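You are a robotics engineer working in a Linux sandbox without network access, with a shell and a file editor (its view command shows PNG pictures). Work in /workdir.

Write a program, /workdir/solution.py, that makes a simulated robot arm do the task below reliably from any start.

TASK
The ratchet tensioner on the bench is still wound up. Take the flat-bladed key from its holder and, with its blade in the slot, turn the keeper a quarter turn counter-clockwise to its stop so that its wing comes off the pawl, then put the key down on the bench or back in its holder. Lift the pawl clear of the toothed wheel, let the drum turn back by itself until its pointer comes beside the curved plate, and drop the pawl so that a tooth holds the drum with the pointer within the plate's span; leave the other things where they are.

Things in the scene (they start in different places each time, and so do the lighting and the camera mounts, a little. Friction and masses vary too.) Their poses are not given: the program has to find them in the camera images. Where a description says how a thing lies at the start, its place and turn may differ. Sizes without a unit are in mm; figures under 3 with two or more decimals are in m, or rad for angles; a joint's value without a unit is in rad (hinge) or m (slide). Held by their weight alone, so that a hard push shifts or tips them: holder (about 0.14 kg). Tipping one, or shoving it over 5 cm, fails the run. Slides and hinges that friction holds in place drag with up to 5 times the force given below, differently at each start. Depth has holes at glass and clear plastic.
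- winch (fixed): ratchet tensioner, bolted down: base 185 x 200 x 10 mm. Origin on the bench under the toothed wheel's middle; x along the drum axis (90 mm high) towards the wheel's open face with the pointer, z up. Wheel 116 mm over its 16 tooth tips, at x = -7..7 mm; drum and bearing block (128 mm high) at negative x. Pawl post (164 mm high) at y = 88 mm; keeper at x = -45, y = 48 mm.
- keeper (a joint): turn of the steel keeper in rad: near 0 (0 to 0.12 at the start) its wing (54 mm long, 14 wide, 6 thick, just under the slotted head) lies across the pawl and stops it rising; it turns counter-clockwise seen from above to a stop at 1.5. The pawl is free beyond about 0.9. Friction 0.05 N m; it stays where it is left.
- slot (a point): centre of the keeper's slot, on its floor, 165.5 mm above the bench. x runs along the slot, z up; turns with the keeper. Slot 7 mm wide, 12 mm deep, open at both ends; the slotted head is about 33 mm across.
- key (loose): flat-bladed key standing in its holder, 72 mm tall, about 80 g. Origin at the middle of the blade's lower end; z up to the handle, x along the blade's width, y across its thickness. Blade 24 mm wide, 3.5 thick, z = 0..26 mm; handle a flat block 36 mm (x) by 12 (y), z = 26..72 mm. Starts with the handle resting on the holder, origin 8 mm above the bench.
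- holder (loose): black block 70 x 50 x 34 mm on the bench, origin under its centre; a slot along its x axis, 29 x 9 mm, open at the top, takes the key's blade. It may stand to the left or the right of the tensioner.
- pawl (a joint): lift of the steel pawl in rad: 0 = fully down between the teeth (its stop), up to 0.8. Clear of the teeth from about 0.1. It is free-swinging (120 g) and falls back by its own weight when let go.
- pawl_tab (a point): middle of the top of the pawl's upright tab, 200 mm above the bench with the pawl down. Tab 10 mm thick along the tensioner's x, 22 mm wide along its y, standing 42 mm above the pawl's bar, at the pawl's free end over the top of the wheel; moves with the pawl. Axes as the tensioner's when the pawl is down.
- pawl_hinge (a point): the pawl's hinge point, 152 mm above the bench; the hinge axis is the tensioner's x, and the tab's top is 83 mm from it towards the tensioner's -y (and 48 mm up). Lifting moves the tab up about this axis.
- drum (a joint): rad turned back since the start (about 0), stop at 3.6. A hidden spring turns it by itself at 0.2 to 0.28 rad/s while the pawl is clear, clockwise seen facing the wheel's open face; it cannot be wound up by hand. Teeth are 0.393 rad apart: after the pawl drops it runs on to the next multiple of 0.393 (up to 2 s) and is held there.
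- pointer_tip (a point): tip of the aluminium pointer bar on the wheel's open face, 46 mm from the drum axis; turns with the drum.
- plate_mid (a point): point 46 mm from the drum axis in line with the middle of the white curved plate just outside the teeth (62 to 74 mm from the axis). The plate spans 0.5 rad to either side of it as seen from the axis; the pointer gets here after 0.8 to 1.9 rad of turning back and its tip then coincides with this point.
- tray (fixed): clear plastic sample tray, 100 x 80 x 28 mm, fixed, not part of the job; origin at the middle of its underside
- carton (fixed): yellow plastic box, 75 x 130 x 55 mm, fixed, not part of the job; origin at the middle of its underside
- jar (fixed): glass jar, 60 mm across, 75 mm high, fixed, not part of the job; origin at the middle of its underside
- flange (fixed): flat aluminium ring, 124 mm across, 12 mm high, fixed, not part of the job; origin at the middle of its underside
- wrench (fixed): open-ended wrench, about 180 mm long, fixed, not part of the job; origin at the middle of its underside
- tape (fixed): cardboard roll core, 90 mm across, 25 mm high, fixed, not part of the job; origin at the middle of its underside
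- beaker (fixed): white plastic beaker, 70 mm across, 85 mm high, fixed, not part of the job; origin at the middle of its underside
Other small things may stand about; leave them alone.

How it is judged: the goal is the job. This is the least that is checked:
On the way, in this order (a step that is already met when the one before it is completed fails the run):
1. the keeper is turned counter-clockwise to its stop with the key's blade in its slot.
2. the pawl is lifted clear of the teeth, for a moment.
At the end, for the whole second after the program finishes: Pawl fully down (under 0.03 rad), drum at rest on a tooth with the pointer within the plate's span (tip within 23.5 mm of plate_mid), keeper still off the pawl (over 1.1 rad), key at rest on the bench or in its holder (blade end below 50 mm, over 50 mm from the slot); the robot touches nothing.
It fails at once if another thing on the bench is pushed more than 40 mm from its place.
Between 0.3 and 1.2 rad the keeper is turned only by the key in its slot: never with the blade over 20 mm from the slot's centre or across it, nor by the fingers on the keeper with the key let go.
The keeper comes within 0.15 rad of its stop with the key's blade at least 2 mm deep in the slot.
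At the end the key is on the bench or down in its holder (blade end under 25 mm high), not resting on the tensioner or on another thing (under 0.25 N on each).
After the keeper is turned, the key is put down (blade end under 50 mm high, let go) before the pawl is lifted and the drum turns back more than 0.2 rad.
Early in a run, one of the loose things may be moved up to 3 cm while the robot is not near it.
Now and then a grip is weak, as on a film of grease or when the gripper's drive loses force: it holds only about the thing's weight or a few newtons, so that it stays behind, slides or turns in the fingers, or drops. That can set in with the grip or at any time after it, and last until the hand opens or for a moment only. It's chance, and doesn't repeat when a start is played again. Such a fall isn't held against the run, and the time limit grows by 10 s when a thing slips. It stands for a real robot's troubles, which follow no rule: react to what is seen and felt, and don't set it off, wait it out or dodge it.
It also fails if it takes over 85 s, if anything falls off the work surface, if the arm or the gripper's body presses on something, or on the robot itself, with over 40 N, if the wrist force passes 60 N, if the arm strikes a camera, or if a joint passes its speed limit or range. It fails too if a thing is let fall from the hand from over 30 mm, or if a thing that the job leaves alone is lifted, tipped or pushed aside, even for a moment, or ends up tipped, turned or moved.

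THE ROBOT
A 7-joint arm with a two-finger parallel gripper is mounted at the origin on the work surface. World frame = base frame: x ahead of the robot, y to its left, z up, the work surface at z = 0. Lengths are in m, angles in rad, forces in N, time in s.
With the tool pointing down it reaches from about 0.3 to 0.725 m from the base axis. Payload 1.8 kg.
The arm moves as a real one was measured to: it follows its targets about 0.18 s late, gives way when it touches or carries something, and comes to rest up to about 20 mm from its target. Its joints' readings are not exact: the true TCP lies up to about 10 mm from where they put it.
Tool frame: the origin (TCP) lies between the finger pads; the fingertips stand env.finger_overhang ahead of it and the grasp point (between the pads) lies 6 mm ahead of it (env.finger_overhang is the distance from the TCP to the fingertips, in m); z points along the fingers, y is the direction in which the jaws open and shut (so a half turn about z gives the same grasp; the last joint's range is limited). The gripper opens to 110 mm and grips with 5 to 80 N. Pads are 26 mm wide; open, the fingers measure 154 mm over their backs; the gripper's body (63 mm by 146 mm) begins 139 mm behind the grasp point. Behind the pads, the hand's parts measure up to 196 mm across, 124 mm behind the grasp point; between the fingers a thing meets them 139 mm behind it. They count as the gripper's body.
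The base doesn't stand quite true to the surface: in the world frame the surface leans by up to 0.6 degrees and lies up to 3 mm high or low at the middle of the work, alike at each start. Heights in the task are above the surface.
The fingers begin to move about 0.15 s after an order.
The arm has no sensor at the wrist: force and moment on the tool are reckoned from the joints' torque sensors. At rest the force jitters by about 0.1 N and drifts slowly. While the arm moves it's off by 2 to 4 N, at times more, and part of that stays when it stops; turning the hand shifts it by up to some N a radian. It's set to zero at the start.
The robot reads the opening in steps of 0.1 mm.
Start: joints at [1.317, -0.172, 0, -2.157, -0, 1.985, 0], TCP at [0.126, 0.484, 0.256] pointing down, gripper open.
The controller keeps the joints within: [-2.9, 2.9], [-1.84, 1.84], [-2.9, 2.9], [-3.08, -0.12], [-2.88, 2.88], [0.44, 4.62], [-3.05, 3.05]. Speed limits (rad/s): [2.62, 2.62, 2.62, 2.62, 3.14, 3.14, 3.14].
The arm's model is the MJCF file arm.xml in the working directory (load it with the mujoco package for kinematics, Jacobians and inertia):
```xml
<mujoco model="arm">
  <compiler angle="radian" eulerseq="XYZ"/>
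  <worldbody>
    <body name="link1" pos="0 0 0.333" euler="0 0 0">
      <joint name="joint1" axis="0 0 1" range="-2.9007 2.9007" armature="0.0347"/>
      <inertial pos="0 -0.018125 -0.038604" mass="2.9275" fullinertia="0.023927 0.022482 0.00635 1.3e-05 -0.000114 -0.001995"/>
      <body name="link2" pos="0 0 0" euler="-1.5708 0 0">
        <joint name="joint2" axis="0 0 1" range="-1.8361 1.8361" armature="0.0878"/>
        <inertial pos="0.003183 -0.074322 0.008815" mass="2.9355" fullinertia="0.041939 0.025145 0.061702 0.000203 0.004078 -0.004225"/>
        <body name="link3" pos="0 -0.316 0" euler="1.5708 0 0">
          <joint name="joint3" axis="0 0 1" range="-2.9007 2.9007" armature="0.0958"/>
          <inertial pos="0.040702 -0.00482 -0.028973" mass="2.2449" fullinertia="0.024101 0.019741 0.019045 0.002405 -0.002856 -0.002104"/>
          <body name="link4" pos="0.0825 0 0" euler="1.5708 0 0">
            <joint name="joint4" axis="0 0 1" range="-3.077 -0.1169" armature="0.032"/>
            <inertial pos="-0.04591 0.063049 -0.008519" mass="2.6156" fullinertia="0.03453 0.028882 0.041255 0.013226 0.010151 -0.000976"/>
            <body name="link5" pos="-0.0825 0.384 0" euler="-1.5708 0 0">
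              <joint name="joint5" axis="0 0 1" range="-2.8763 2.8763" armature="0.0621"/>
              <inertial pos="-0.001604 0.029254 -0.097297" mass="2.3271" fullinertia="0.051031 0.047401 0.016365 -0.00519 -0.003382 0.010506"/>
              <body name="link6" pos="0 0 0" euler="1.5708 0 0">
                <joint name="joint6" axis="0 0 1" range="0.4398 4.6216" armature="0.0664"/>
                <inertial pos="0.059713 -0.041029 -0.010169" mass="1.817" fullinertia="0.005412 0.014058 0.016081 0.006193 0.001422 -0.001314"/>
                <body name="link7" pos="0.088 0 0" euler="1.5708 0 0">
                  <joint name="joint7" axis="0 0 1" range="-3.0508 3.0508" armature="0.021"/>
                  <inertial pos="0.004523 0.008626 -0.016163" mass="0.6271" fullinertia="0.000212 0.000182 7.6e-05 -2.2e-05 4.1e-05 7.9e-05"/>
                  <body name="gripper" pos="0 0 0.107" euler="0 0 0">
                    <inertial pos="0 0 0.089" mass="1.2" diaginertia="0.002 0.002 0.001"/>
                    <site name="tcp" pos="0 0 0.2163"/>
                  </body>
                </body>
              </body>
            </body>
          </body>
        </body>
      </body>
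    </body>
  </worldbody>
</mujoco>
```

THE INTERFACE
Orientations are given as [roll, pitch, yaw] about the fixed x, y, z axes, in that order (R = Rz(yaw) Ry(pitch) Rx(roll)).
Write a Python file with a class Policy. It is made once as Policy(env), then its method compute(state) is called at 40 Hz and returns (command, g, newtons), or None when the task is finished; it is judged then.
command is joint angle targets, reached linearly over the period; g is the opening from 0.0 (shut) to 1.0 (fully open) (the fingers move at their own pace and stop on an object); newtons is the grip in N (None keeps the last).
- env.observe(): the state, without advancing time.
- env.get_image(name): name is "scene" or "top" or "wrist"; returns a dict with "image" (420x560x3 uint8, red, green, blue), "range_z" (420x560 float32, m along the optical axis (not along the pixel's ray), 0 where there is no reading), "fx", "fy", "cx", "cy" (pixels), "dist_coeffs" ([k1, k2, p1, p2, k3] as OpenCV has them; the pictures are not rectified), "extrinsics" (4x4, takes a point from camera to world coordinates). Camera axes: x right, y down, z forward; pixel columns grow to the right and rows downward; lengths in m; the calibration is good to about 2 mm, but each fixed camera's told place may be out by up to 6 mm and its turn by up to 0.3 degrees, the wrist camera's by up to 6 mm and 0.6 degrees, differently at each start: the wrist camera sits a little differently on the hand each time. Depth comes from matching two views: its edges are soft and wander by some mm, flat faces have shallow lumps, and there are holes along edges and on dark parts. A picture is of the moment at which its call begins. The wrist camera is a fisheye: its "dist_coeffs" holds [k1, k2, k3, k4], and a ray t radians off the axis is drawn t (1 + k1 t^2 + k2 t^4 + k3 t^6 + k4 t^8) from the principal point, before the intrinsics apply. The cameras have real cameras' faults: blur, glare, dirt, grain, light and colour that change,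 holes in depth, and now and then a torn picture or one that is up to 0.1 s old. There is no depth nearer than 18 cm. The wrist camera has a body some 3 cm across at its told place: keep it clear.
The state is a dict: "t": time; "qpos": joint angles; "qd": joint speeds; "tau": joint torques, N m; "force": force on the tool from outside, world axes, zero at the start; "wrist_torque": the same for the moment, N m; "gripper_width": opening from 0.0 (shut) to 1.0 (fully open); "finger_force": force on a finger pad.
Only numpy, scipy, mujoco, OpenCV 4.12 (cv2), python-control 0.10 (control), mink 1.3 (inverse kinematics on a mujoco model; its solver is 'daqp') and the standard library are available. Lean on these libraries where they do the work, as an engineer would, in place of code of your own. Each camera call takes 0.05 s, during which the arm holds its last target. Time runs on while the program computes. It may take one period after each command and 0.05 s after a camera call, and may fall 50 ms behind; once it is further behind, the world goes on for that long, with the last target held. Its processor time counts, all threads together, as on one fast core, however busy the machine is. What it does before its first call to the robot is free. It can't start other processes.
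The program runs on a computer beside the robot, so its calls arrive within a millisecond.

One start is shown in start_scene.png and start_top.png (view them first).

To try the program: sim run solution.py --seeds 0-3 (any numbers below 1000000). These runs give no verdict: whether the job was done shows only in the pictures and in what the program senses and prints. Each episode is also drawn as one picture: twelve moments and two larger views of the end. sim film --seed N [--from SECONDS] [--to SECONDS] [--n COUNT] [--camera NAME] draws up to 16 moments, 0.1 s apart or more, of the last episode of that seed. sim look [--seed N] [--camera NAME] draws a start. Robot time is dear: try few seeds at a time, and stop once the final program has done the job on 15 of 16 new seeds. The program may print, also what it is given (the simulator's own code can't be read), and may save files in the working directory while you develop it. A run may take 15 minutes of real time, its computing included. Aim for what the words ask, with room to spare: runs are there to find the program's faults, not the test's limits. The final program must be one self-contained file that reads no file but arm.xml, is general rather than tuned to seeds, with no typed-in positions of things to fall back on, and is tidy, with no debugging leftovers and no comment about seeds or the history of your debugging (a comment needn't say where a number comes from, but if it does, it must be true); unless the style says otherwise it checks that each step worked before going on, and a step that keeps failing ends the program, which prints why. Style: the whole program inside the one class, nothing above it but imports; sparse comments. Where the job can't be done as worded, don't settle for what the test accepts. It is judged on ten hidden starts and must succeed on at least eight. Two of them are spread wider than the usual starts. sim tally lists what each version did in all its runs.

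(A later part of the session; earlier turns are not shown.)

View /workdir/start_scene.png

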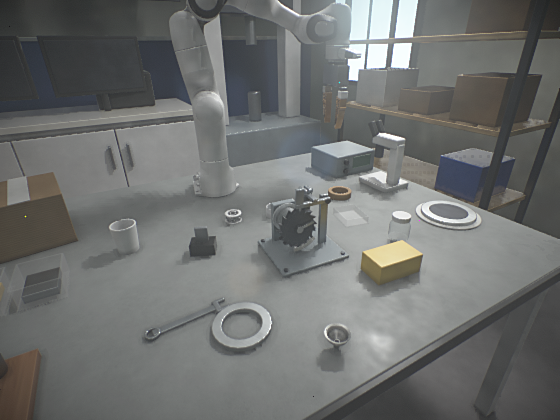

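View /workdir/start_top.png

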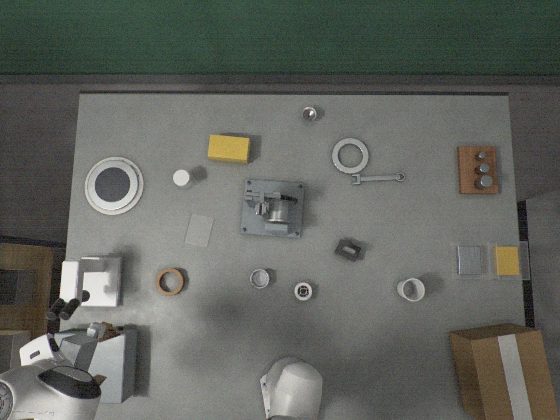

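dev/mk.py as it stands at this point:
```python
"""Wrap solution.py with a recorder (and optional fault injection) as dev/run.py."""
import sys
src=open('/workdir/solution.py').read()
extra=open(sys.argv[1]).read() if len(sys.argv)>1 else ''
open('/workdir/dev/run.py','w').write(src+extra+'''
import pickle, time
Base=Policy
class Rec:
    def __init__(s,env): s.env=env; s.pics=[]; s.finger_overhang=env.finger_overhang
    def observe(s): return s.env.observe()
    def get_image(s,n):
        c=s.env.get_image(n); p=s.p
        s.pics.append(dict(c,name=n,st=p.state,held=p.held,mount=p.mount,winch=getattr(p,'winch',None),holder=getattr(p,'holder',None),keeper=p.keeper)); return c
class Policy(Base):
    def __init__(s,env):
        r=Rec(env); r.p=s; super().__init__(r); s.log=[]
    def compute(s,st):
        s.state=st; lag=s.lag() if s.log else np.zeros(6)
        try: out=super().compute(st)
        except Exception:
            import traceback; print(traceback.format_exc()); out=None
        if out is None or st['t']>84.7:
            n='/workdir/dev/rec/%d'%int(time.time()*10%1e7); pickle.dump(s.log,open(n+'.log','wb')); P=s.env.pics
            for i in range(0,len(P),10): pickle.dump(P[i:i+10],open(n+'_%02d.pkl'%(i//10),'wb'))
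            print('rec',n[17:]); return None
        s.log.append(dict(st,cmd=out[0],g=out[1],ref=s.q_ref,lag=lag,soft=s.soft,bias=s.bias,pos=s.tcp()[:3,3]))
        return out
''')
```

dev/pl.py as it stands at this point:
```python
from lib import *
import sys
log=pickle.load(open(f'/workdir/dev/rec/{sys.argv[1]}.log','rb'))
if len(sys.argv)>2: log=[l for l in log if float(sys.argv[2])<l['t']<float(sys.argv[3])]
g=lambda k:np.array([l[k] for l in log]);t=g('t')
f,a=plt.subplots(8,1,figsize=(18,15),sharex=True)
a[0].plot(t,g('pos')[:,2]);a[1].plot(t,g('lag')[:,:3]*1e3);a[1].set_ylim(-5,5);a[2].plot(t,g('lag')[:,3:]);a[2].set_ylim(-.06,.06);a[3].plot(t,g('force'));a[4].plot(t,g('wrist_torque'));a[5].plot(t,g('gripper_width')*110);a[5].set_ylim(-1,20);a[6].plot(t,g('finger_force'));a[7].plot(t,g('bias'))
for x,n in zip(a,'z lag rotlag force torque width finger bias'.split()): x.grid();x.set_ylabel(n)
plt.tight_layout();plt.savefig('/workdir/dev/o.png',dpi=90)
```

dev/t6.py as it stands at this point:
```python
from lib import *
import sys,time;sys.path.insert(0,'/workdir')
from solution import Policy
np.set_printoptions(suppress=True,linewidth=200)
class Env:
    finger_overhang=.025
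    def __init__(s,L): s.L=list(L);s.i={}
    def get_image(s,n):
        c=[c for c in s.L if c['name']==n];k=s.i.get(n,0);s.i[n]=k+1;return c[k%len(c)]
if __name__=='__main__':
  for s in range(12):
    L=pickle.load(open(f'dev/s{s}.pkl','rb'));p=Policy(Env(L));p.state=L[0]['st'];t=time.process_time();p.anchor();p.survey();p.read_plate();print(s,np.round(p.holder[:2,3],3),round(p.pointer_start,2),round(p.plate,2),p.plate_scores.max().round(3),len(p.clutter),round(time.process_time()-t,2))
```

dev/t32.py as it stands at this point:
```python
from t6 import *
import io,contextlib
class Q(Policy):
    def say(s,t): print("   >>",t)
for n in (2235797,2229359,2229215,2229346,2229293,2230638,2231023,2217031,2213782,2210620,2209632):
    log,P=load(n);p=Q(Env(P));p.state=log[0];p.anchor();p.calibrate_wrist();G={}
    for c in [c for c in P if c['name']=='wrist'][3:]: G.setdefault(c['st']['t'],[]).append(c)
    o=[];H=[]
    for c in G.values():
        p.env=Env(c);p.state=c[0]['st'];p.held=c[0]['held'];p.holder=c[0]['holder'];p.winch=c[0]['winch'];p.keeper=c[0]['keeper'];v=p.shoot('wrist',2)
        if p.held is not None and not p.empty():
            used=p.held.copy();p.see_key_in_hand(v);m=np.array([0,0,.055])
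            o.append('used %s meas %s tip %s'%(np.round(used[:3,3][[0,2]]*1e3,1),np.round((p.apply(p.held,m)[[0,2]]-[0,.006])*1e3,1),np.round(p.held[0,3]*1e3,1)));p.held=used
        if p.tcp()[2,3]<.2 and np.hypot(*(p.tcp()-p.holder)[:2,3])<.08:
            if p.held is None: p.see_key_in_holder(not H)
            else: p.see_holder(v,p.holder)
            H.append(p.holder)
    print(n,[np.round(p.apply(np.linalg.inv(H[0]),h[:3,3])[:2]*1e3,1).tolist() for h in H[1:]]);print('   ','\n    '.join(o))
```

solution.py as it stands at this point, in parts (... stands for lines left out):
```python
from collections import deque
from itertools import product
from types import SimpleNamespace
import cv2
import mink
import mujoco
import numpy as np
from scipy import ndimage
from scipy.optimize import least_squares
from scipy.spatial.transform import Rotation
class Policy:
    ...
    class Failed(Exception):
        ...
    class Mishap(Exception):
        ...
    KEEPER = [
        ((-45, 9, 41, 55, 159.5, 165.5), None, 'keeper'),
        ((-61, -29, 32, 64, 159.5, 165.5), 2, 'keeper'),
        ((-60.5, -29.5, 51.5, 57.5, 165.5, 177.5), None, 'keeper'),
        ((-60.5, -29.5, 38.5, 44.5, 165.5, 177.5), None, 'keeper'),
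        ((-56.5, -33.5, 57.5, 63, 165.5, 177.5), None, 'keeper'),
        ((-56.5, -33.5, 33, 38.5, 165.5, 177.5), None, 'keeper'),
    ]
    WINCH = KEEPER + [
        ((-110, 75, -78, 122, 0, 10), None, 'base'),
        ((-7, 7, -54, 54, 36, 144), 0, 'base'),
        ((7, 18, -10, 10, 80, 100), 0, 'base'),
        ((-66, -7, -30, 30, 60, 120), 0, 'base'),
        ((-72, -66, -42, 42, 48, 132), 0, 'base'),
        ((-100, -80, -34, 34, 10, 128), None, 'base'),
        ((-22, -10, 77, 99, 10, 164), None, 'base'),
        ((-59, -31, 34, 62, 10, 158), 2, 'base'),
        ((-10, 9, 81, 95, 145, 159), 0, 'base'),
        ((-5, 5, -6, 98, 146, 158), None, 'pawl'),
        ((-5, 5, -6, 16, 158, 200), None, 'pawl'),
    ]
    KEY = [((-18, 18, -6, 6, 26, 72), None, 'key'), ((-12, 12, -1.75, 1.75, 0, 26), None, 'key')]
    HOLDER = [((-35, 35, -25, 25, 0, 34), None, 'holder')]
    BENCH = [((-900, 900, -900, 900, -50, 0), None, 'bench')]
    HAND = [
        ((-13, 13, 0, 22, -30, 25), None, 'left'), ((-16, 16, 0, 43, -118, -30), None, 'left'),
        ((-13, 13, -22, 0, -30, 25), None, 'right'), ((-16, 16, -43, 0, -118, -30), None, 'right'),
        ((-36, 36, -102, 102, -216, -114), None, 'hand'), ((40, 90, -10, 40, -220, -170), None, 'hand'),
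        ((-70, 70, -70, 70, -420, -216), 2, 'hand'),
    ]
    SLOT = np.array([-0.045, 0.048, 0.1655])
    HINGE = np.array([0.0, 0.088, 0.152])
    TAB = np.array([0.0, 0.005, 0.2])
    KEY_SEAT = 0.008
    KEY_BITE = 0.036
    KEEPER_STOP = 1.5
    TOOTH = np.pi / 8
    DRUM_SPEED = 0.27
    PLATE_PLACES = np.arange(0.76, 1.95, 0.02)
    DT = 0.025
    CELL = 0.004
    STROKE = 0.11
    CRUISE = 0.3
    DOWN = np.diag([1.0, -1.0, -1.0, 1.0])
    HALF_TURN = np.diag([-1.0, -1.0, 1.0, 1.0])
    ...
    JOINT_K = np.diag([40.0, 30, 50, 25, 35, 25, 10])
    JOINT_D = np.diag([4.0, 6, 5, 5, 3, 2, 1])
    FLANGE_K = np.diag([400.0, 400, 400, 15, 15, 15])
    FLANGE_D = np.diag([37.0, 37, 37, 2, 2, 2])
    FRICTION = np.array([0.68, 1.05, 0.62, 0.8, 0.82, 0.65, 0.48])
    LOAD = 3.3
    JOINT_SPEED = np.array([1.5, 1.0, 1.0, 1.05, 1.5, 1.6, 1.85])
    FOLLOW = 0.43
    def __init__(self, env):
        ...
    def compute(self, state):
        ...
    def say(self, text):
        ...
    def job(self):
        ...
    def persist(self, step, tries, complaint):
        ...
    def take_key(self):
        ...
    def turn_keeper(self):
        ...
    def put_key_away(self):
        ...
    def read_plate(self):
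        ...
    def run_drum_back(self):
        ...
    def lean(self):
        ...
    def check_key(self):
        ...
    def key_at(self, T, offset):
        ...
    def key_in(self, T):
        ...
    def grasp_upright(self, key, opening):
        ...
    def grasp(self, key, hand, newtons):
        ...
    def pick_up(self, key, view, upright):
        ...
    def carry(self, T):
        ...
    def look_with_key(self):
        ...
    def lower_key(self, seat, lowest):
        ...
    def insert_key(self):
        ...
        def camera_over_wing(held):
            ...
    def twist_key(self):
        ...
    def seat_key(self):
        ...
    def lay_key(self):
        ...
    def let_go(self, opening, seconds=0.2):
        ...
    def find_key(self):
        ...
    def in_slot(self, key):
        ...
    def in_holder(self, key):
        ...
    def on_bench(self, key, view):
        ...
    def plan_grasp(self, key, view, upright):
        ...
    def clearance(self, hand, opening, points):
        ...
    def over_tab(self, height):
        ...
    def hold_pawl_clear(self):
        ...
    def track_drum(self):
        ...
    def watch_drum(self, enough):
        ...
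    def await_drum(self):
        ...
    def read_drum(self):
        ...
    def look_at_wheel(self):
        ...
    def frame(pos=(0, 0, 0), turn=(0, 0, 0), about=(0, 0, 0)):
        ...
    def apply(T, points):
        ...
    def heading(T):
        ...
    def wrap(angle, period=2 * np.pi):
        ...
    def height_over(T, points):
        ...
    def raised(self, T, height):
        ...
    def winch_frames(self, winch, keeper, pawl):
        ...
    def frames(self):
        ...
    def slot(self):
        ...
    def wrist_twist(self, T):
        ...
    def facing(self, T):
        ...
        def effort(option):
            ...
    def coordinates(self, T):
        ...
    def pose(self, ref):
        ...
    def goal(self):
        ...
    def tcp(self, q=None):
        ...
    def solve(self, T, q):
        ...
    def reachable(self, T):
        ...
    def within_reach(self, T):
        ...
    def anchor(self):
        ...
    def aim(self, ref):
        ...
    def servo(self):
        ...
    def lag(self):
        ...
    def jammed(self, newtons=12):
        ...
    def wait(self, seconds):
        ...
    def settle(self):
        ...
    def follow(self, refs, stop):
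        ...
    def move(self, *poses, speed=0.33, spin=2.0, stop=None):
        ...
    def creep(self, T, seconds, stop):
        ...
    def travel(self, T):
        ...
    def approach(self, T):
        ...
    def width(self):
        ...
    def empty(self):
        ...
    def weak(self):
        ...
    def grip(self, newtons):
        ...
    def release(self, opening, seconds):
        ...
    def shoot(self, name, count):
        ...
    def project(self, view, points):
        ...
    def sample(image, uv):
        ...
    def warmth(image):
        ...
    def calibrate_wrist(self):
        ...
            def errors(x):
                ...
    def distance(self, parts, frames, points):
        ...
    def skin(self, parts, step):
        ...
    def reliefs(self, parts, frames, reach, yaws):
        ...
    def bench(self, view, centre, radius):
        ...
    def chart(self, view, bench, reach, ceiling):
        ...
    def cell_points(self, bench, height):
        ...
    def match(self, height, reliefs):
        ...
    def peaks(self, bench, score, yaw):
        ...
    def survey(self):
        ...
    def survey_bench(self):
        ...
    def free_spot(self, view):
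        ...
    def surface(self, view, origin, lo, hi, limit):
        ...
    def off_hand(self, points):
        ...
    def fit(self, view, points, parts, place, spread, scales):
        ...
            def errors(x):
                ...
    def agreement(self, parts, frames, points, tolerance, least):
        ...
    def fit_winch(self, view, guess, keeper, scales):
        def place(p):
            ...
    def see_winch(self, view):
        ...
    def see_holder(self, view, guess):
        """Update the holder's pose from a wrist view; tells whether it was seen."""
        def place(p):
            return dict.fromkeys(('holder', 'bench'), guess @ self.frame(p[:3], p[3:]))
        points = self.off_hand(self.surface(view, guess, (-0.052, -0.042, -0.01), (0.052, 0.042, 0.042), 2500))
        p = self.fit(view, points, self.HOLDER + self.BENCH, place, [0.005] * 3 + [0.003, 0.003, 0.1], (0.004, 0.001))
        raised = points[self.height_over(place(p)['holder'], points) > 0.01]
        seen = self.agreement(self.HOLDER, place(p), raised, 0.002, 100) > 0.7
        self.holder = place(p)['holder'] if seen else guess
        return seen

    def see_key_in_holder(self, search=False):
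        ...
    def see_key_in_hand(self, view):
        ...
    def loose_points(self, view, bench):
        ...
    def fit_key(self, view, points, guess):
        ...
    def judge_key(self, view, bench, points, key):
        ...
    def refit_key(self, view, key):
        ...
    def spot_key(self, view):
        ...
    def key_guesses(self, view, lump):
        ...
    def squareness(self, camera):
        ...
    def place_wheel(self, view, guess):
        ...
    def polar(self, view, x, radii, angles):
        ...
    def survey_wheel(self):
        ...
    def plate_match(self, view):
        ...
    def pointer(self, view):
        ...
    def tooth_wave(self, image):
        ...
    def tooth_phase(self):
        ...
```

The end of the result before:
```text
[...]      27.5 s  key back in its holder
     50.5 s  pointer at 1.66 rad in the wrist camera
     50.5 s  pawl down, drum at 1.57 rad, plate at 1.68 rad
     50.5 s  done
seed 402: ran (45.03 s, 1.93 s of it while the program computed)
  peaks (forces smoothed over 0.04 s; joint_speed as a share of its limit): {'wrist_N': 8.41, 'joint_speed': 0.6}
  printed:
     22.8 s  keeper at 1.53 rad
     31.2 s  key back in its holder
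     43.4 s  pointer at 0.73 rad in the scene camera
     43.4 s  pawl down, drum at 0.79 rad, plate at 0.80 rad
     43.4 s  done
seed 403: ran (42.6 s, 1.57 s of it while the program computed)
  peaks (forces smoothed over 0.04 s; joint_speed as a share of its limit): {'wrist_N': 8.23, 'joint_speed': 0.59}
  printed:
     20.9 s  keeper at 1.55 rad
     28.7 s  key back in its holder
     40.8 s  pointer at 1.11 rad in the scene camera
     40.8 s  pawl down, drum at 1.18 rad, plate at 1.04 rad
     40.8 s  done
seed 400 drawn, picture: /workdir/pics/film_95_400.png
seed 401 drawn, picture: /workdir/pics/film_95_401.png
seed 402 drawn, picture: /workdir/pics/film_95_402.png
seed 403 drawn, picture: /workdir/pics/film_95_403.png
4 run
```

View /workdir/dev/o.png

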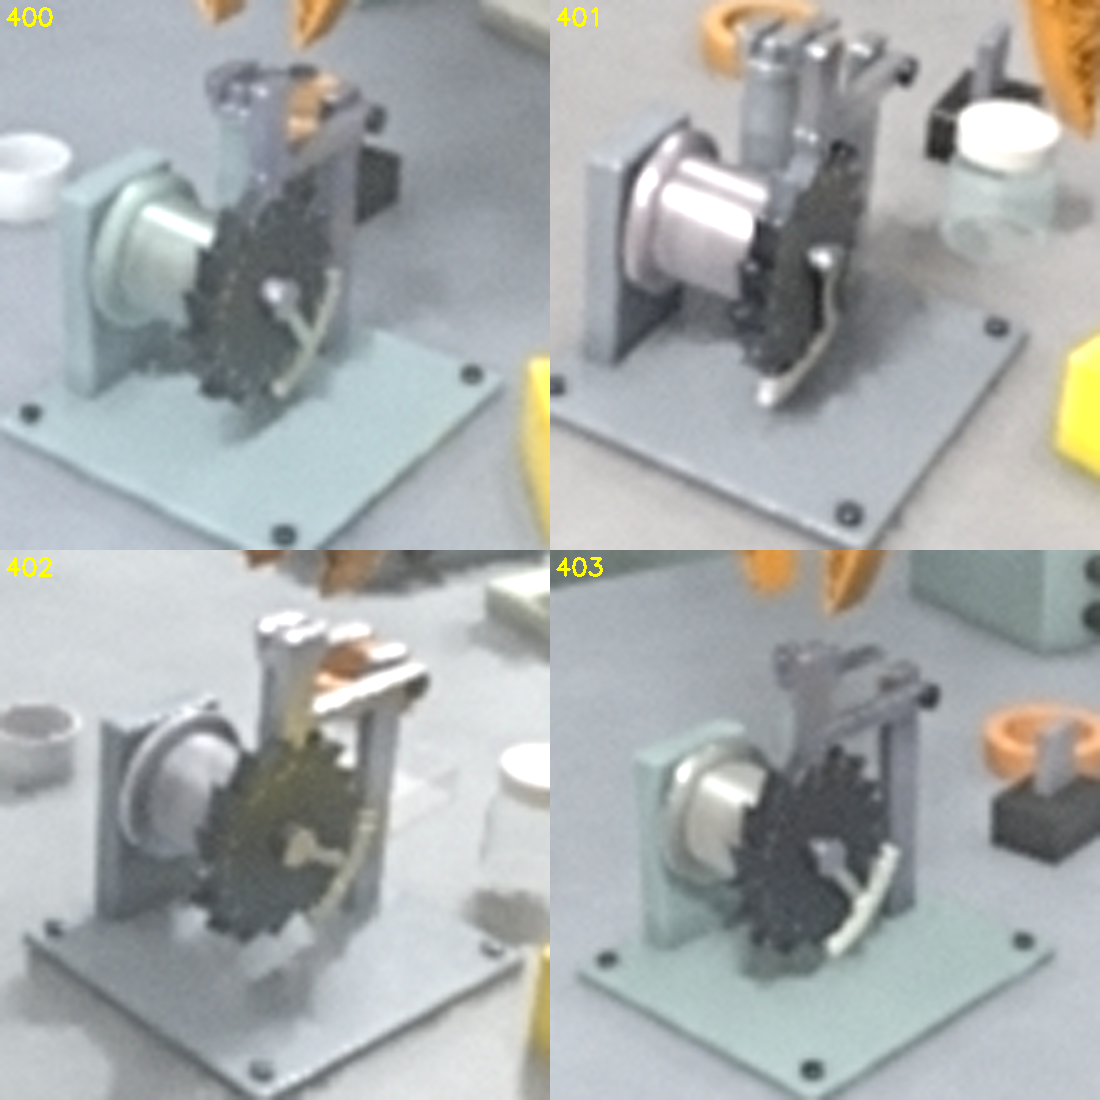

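```bash
cd /workdir && python dev/mk.py dev/verb.py; sim run dev/run.py --seeds 400 | tee dev/r.txt; N=$(grep -oP 'rec \K\d+' dev/r.txt); python dev/pl.py $N 19 36; sed -i "s/^for n in (.*/for n in sys.argv[1:]:/; s/used=p.held.copy();/used=p.held.copy();p.lean=lambda:1;/" dev/t32.py; python dev/t32.py $N
```

View /workdir/dev/o.png

```text
seed 400: ran (43.13 s, 1.43 s of it while the program computed)
  peaks (forces smoothed over 0.04 s; joint_speed as a share of its limit): {'wrist_N': 8.13, 'joint_speed': 0.61}
  printed:
      4.7 s    holder [436.2 265.1  -1. ] 1.906 True
     10.1 s    slot [565.1 100.6 163.2] yaw 0.381 keeper 0.010 pawl 0.007
     11.8 s    slot [564.  101.1 163.4] yaw 0.382 keeper 0.032 pawl 0.008
     14.1 s    touch 0.0
     17.6 s    felt True
     19.3 s    slot [563.8 100.  162.8] yaw 0.364 keeper 1.511 pawl 0.005
     19.3 s  keeper at 1.51 rad
     22.4 s    holder [434.3 265.   -0.9] 1.852 True
     25.7 s    touch 8.3
     27.8 s    holder [435.5 264.2  -0.9] 1.938 True
     27.8 s  key back in its holder
     31.7 s    slot [563.3  99.1 162.9] yaw 0.367 keeper 1.484 pawl 0.008
     38.8 s    drum at drop 0.90 for 1.18
     41.5 s    slot [563.3  98.7 162.8] yaw 0.373 keeper 1.474 pawl 0.007
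     41.5 s  pointer at 1.11 rad in the scene camera
     41.5 s  pawl down, drum at 1.18 rad, plate at 1.04 rad
     41.5 s  done
    rec 2238688
seed 400 drawn, picture: /workdir/pics/film_96_400.png
1 run
2238688 [[0.5, 1.8], [-0.6, 0.9]]
    used [-0. 61.] meas [ 2.1 -0.3] tip 2.3
    used [-0. 61.] meas [ 1.9 -0.3] tip 1.2
    used [-0. 61.] meas [ 2.1 -0.3] tip 1.8
    used [-0. 61.] meas [ 2.2 -0.3] tip 2.0
```

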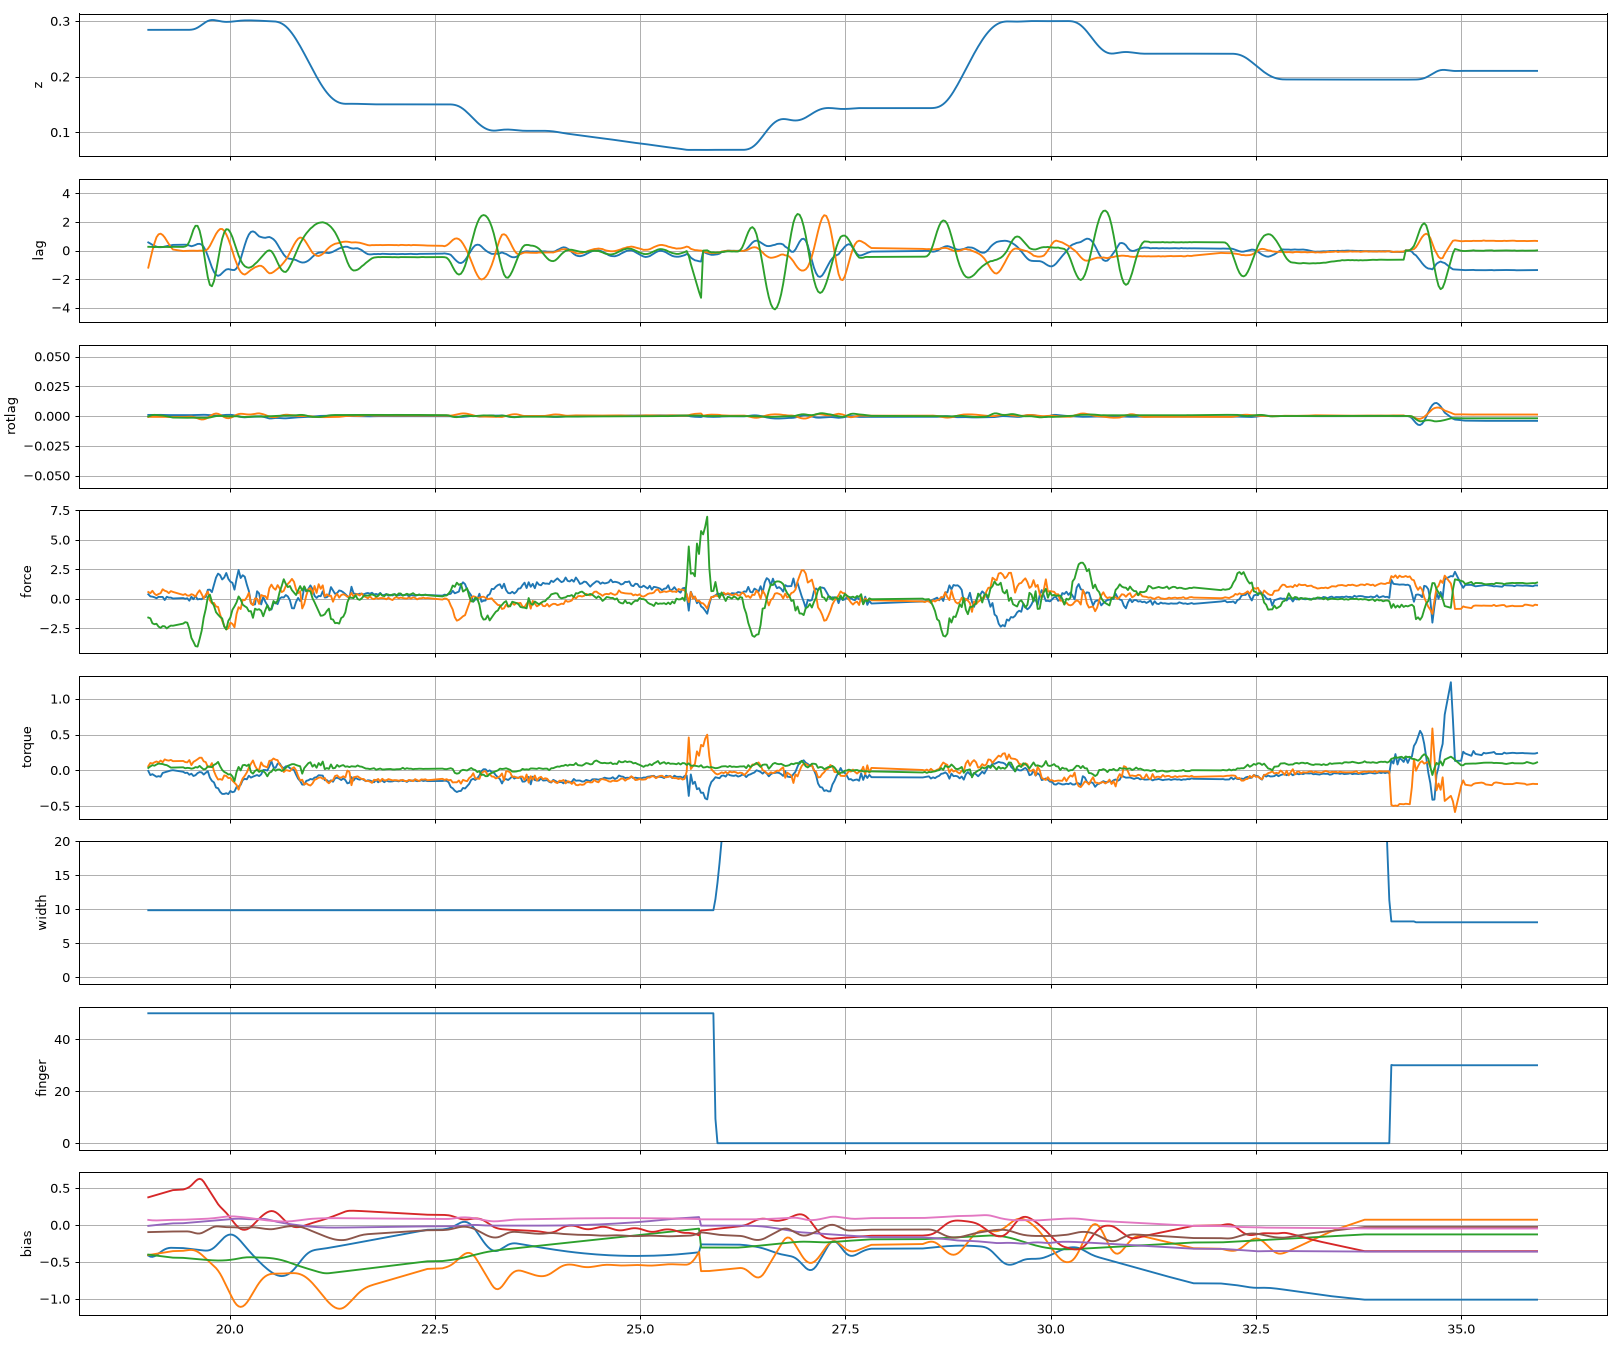

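```bash
cd /workdir && cat > dev/t33.py <<'E'
from t6 import *
import os
def hviews(n):
    f=f'dev/hv_{n}.pkl'
    if not os.path.exists(f):
        log,P=load(n);p=Policy(Env(P));p.state=log[0];p.anchor();p.calibrate_wrist();G={};out=[]
        for c in [c for c in P if c['name']=='wrist'][3:]: G.setdefault(c['st']['t'],[]).append(c)
        for c in G.values():
            p.state=c[0]['st']
            if p.tcp()[2,3]<.2 and np.hypot(*(p.tcp()-c[0]['holder'])[:2,3])<.08: out.append(c)
        pickle.dump((p.mount,out),open(f,'wb'))
    return pickle.load(open(f,'rb'))
NS=(2238688,2235797,2229359,2229293,2230638,2231023,2229215,2229346,2217031,2210620,2209632)
if __name__=='__main__':
  p=Policy(Env([]));fig,ax=plt.subplots(6,6,figsize=(21,20));A=iter(ax.ravel())
  for n in NS:
    p.mount,C=hviews(n);p.rays={};H0=None;o=[]
    for c in C[:3]:
        p.state=c[0]['st'];p.held=c[0]['held'];p.winch=c[0]['winch']
        for fr in (c[:1],c[1:2],c[:2]):
            p.env=Env(fr);v=p.shoot('wrist',len(fr));p.holder=C[1][0]['holder'];p.see_holder(v,p.holder);T=np.linalg.inv(C[1][0]['holder'])@p.holder;o.append('%4.1f %4.1f %5.2f'%(T[0,3]*1e3,T[1,3]*1e3,p.heading(T)))
        if n in NS[:6]:
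            R=p.project(v,p.apply(p.holder,np.array([[35,25,34],[-35,25,34],[-35,-25,34],[35,-25,34],[35,25,34]])/1e3));m=R[:4].mean(0)
            for im,kw in (((v.image/255)**.7,{}),(p.height_over(p.holder,v.cloud),dict(vmin=-.005,vmax=.045,cmap='turbo'))):
                a=next(A);a.imshow(im,**kw);a.plot(*R.T,'r',lw=.6);a.set_xlim(m[0]-42,m[0]+42);a.set_ylim(m[1]+42,m[1]-42);a.axis('off')
        o.append('||')
    print(n,' | '.join(o))
  plt.tight_layout();plt.savefig('dev/o.png',dpi=80)
E
python dev/t33.py
```

View /workdir/dev/o.png

```text
2238688 -2.3 -0.1  0.00 |  1.8 -0.2  0.01 |  0.2  0.8 -0.02 | || |  2.1  0.9  0.02 |  1.7  2.5 -0.02 |  0.5  1.8 -0.05 | || | -1.5  1.1 -0.02 | -1.3  0.8  0.06 | -0.6  0.9  0.01 | ||
2235797  1.6 -0.2 -0.02 | -1.1  1.7  0.10 |  0.2  0.1  0.01 | || | -0.1  2.0 -0.04 |  0.6 -0.1  0.02 | -0.7  0.9 -0.02 | || | -2.2 -0.1  0.00 |  1.6  1.6 -0.03 | -0.5  1.4 -0.02 | ||
2229359 -0.3 -2.4  0.06 |  0.2 -3.0  0.01 |  0.1 -0.0  0.00 | || |  1.1 -1.1 -0.06 | -0.1  2.6 -0.02 |  0.4 -0.6 -0.04 | || | -0.5  2.3 -0.02 |  1.0  1.7  0.00 |  3.6  0.7 -0.03 | ||
2229293  1.7 -2.9 -0.04 |  3.6 -0.6 -0.08 |  2.3 -1.5 -0.03 | || | -1.2  0.7 -0.04 |  0.6 -2.4 -0.03 |  0.2 -0.8 -0.06 | || | -0.2 -0.5 -0.10 |  1.9  0.1 -0.07 |  1.0 -0.5 -0.09 | ||
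2230638 -2.6 -0.3 -0.05 |  1.6  0.8  0.02 |  0.2  0.2 -0.00 | || | -0.9  2.4 -0.13 | -1.5  0.9 -0.04 | -1.2  2.3 -0.06 | || | -1.8 -1.3 -0.00 | -1.3  0.9 -0.13 | -0.8 -1.0 -0.02 | ||
2231023  0.5  1.0 -0.00 |  0.3 -0.2  0.02 | -0.1 -0.1  0.00 | || |  0.4 -1.9 -0.01 |  0.2 -1.9 -0.03 | -0.0 -0.0 -0.05 | || | -1.3 -0.4  0.08 |  0.5 -1.8 -0.02 | -1.6 -0.4  0.03 | ||
2229215 -0.1 -0.6  0.05 |  0.6  1.3 -0.03 |  0.4  0.2 -0.03 | || | -0.0 -0.9  0.01 | -1.1  0.4  0.05 |  0.5  0.2 -0.03 | || |  0.6 -2.1 -0.02 | -2.7 -0.0  0.04 | -1.8  0.3  0.03 | ||
2229346  1.2  0.1  0.00 | -0.0 -0.9 -0.01 | -0.1 -0.1  0.01 | || |  0.5  0.9 -0.00 | -0.4  2.1 -0.03 | -0.0  1.9  0.02 | || | -1.7 -0.4  0.06 | -2.0  3.2  0.04 | -0.3 -0.3  0.06 | ||
2217031 -0.7 -0.7  0.02 |  0.4  0.9 -0.03 | -0.1 -0.4 -0.02 | || |  1.9 -1.5 -0.08 |  1.3  0.3 -0.18 |  0.5 -1.2 -0.09 | || | -0.5  1.7 -0.06 |  1.5  1.1 -0.18 |  1.1  0.4 -0.15 | ||
2210620  7.3  1.2  0.05 |  7.4  1.2  0.01 |  7.6  0.5  0.02 | || |  6.3 -1.5  0.02 |  8.1  1.0 -0.07 |  7.4 -1.2  0.01 | || |  6.5 -2.5 -0.01 |  7.8 -2.7  0.00 |  7.8 -1.4  0.01 | ||
2209632 -1.1  1.4 -0.07 |  1.9 -0.8  0.02 |  0.6 -1.1 -0.03 | || |  1.7  1.9 -0.05 | -0.4 -0.2 -0.09 |  2.0  2.1 -0.03 | || |  1.0 -1.2 -0.02 |  1.5  1.3 -0.11 |  2.2  1.8 -0.04 | ||
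```

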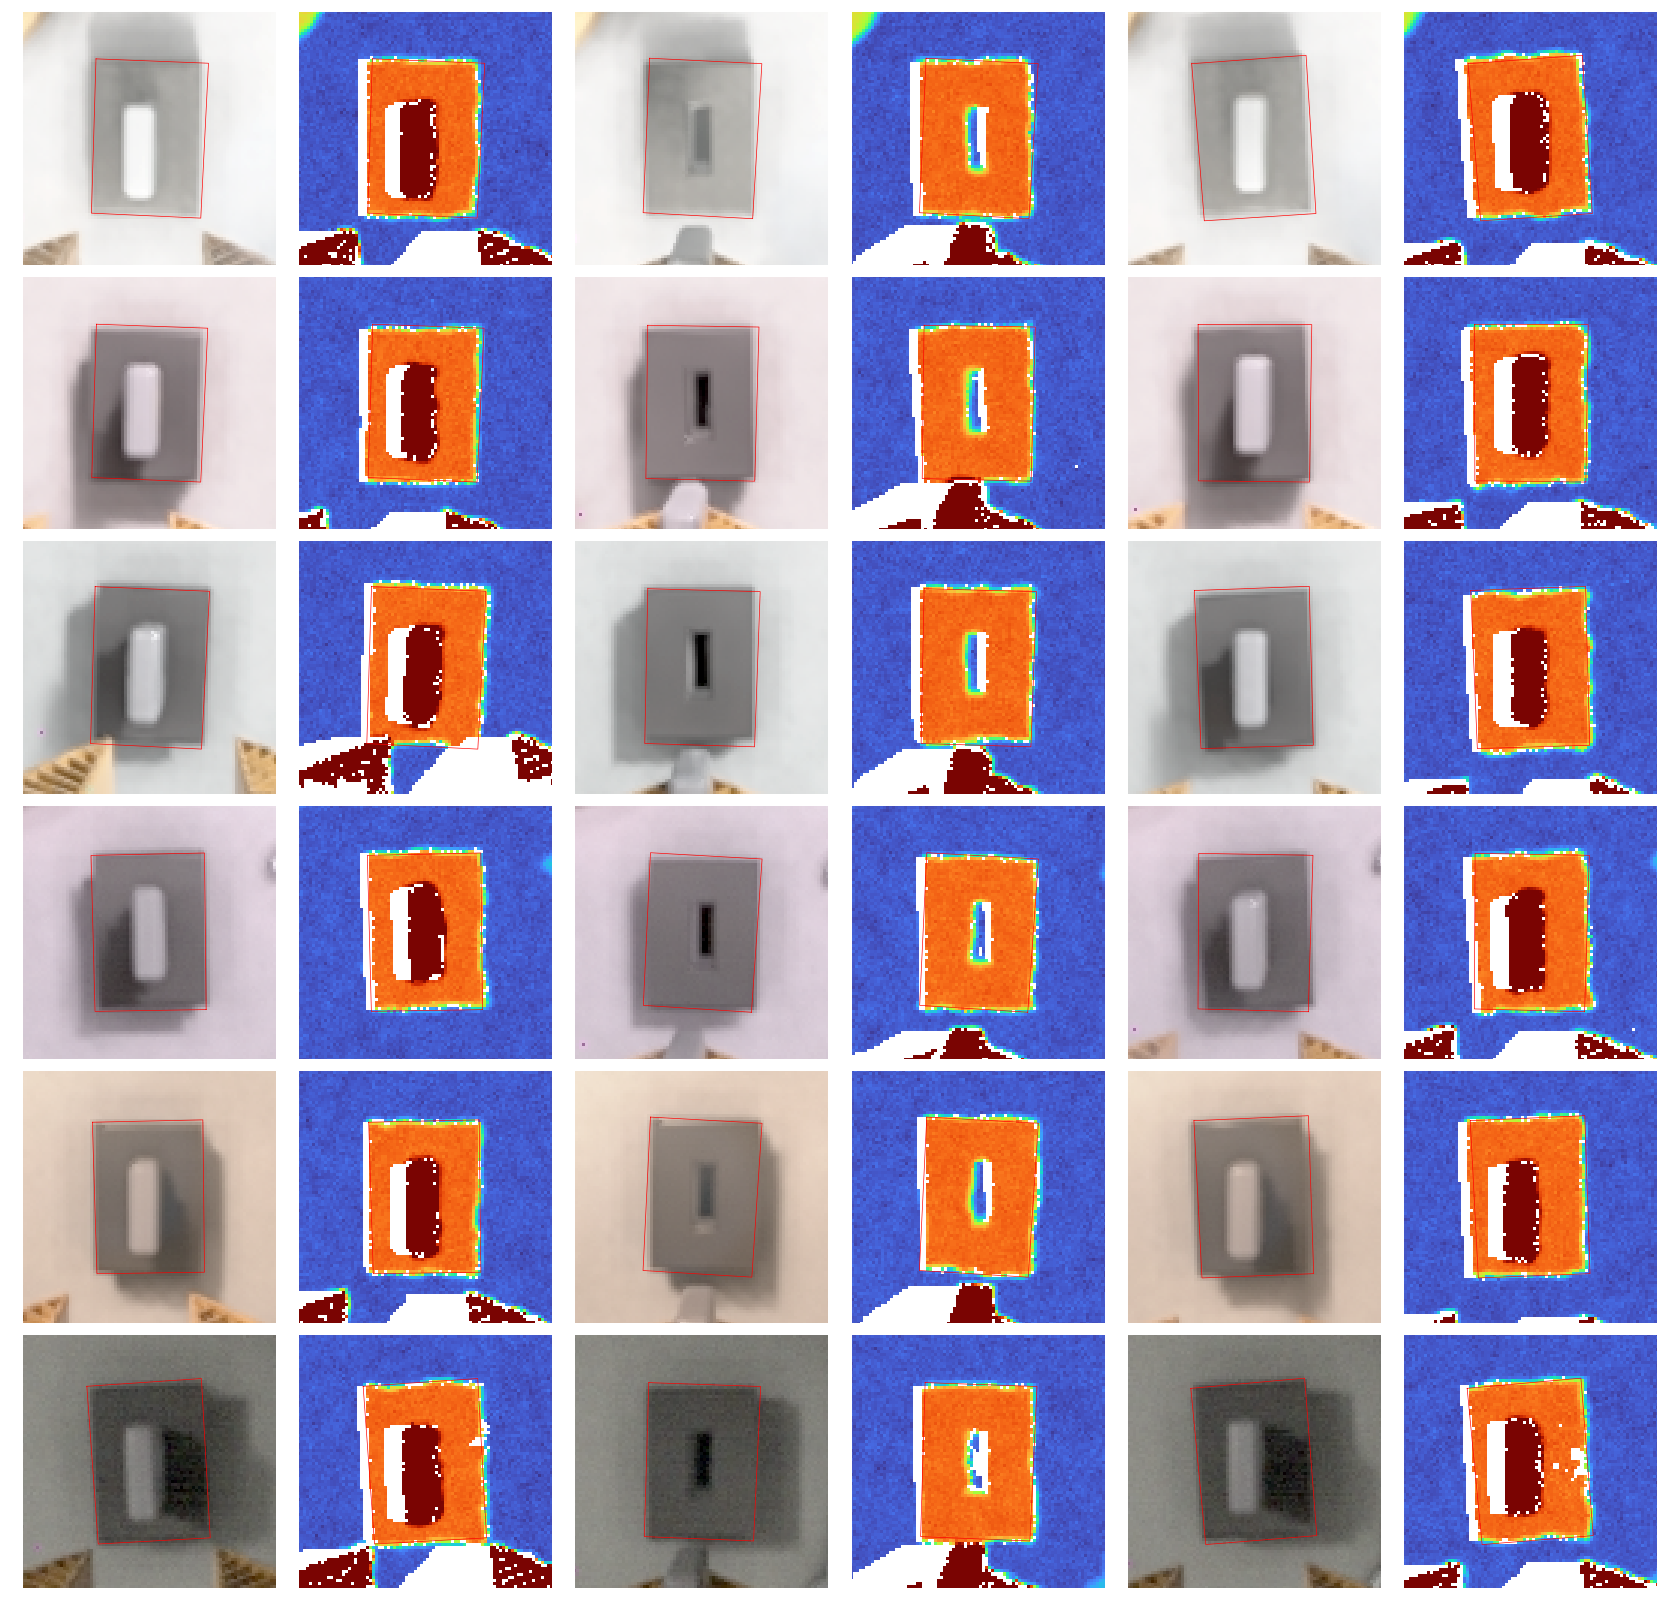

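```bash
cd /workdir && python - <<'E'
s=open('solution.py').read()
def r(a,b):
    global s
    assert s.count(a)==1,a
    s=s.replace(a,b)
r("""        self.holder = place(p)['holder'] if seen else guess
        return seen
""","""        self.holder = self.fit_outline(view, place(p)['holder']) if seen else guess
        return seen

    def fit_outline(self, view, holder):
        \"\"\"Refine the holder's place and turn by the outline of its top.\"\"\"
        grid = np.stack(np.meshgrid(np.arange(-44, 45), np.arange(-34, 35), [34]), -1)[:, :, 0] / 1000
        height = self.height_over(holder, self.sample(view.cloud, self.project(view, self.apply(holder, grid)).round()))
        plain = ndimage.maximum_filter(np.nan_to_num(height), 9) < 0.045
        points, on_top = grid[plain], height[plain] > 0.017
        shift = lambda p: self.frame((p[0], p[1], 0), (0, 0, 30 * p[2]))

        def errors(p):
            outside = (np.abs(self.apply(np.linalg.inv(shift(p)), points)[:, :2]) - [0.035, 0.025]).max(1)
            return 0.5 - 0.5 * np.tanh(outside / 0.002) - on_top
        return holder @ shift(least_squares(errors, np.zeros(3), x_scale=0.001, max_nfev=10).x)
""")
open('solution.py','w').write(s)
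E
python dev/t33.py
```

View /workdir/dev/o.png

```text
2238688  0.6  2.4  0.01 |  0.7  2.7  0.00 |  0.3  2.4  0.01 | || |  1.0  3.6  0.02 |  0.8  3.7  0.00 |  0.7  3.3  0.02 | || |  1.3  2.7  0.00 |  0.9  2.8  0.02 |  0.6  2.7  0.01 | ||
2235797 -0.4  2.1  0.02 | -0.7  2.1  0.03 | -1.0  1.7  0.02 | || | -1.6  2.0  0.04 | -1.1  2.3  0.04 | -1.2  2.1  0.03 | || | -0.6  2.5  0.01 | -0.2  2.5  0.03 | -0.9  2.0  0.02 | ||
2229359  2.2 -0.5 -0.00 |  1.9 -0.1  0.00 |  2.0 -0.6  0.00 | || |  2.3  0.6 -0.01 |  2.2  0.8 -0.01 |  1.8  0.5 -0.00 | || |  2.8  0.9 -0.01 |  2.9  0.8 -0.00 |  2.3  0.3 -0.02 | ||
2229293  0.7 -1.2 -0.02 |  0.8 -1.0 -0.01 |  1.1 -0.8 -0.01 | || |  0.8 -0.5 -0.03 |  0.7 -0.6 -0.02 |  1.1 -0.3 -0.02 | || |  0.7 -0.4 -0.01 |  0.7 -0.3 -0.02 |  1.0 -0.0 -0.02 | ||
2230638  0.3  1.5 -0.03 |  0.4  1.1 -0.03 |  0.1  1.0 -0.03 | || |  0.2  1.6 -0.04 |  0.3  1.2 -0.02 |  0.0  1.2 -0.04 | || |  0.0  1.5 -0.03 | -0.2  1.3 -0.04 | -0.4  1.2 -0.04 | ||
2231023 -1.2  0.0 -0.01 | -0.9  0.0 -0.01 | -0.7 -0.2 -0.01 | || | -1.0  0.8 -0.01 | -1.3  0.8 -0.01 | -0.8  0.7 -0.01 | || | -0.4  0.7 -0.01 | -0.7  0.5  0.01 | -0.6  0.1 -0.01 | ||
2229215 -0.1  0.0 -0.06 | -0.7  0.2 -0.07 | -0.7 -0.3 -0.06 | || | -0.6  0.4 -0.07 | -1.0  0.0 -0.05 | -0.7  0.0 -0.05 | || | -0.4  0.6 -0.06 | -0.7  0.5 -0.05 | -1.3  0.3 -0.05 | ||
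2229346 -0.2  1.0  0.04 | -0.1  1.5  0.04 | -0.5  1.2  0.04 | || | -0.3  1.2  0.03 | -0.0  1.4  0.03 | -0.3  1.1  0.04 | || |  0.2  1.9  0.04 |  0.1  1.7  0.04 |  0.2  1.6  0.04 | ||
2217031  0.8 -0.4 -0.08 |  0.8 -0.4 -0.08 |  0.7 -0.8 -0.07 | || |  1.0  1.3 -0.10 |  0.4  1.1 -0.09 |  0.6  1.1 -0.09 | || |  0.8  0.9 -0.10 |  1.4  1.2 -0.09 |  0.7  0.7 -0.10 | ||
2210620  9.4  0.0  0.03 |  9.3 -0.1  0.02 |  9.2 -0.2  0.01 | || |  8.9  0.8  0.01 |  9.4  0.9  0.00 |  8.9  0.5  0.00 | || |  9.0  0.2  0.02 |  9.4  0.4  0.02 |  9.0 -0.1  0.02 | ||
2209632  1.4  0.4 -0.03 |  1.4  0.2 -0.03 |  1.2  0.0 -0.02 | || |  1.9  1.3 -0.04 |  1.8  1.5 -0.04 |  1.9  1.3 -0.04 | || |  1.9  1.6 -0.03 |  1.8  1.4 -0.03 |  1.5  1.2 -0.03 | ||
```

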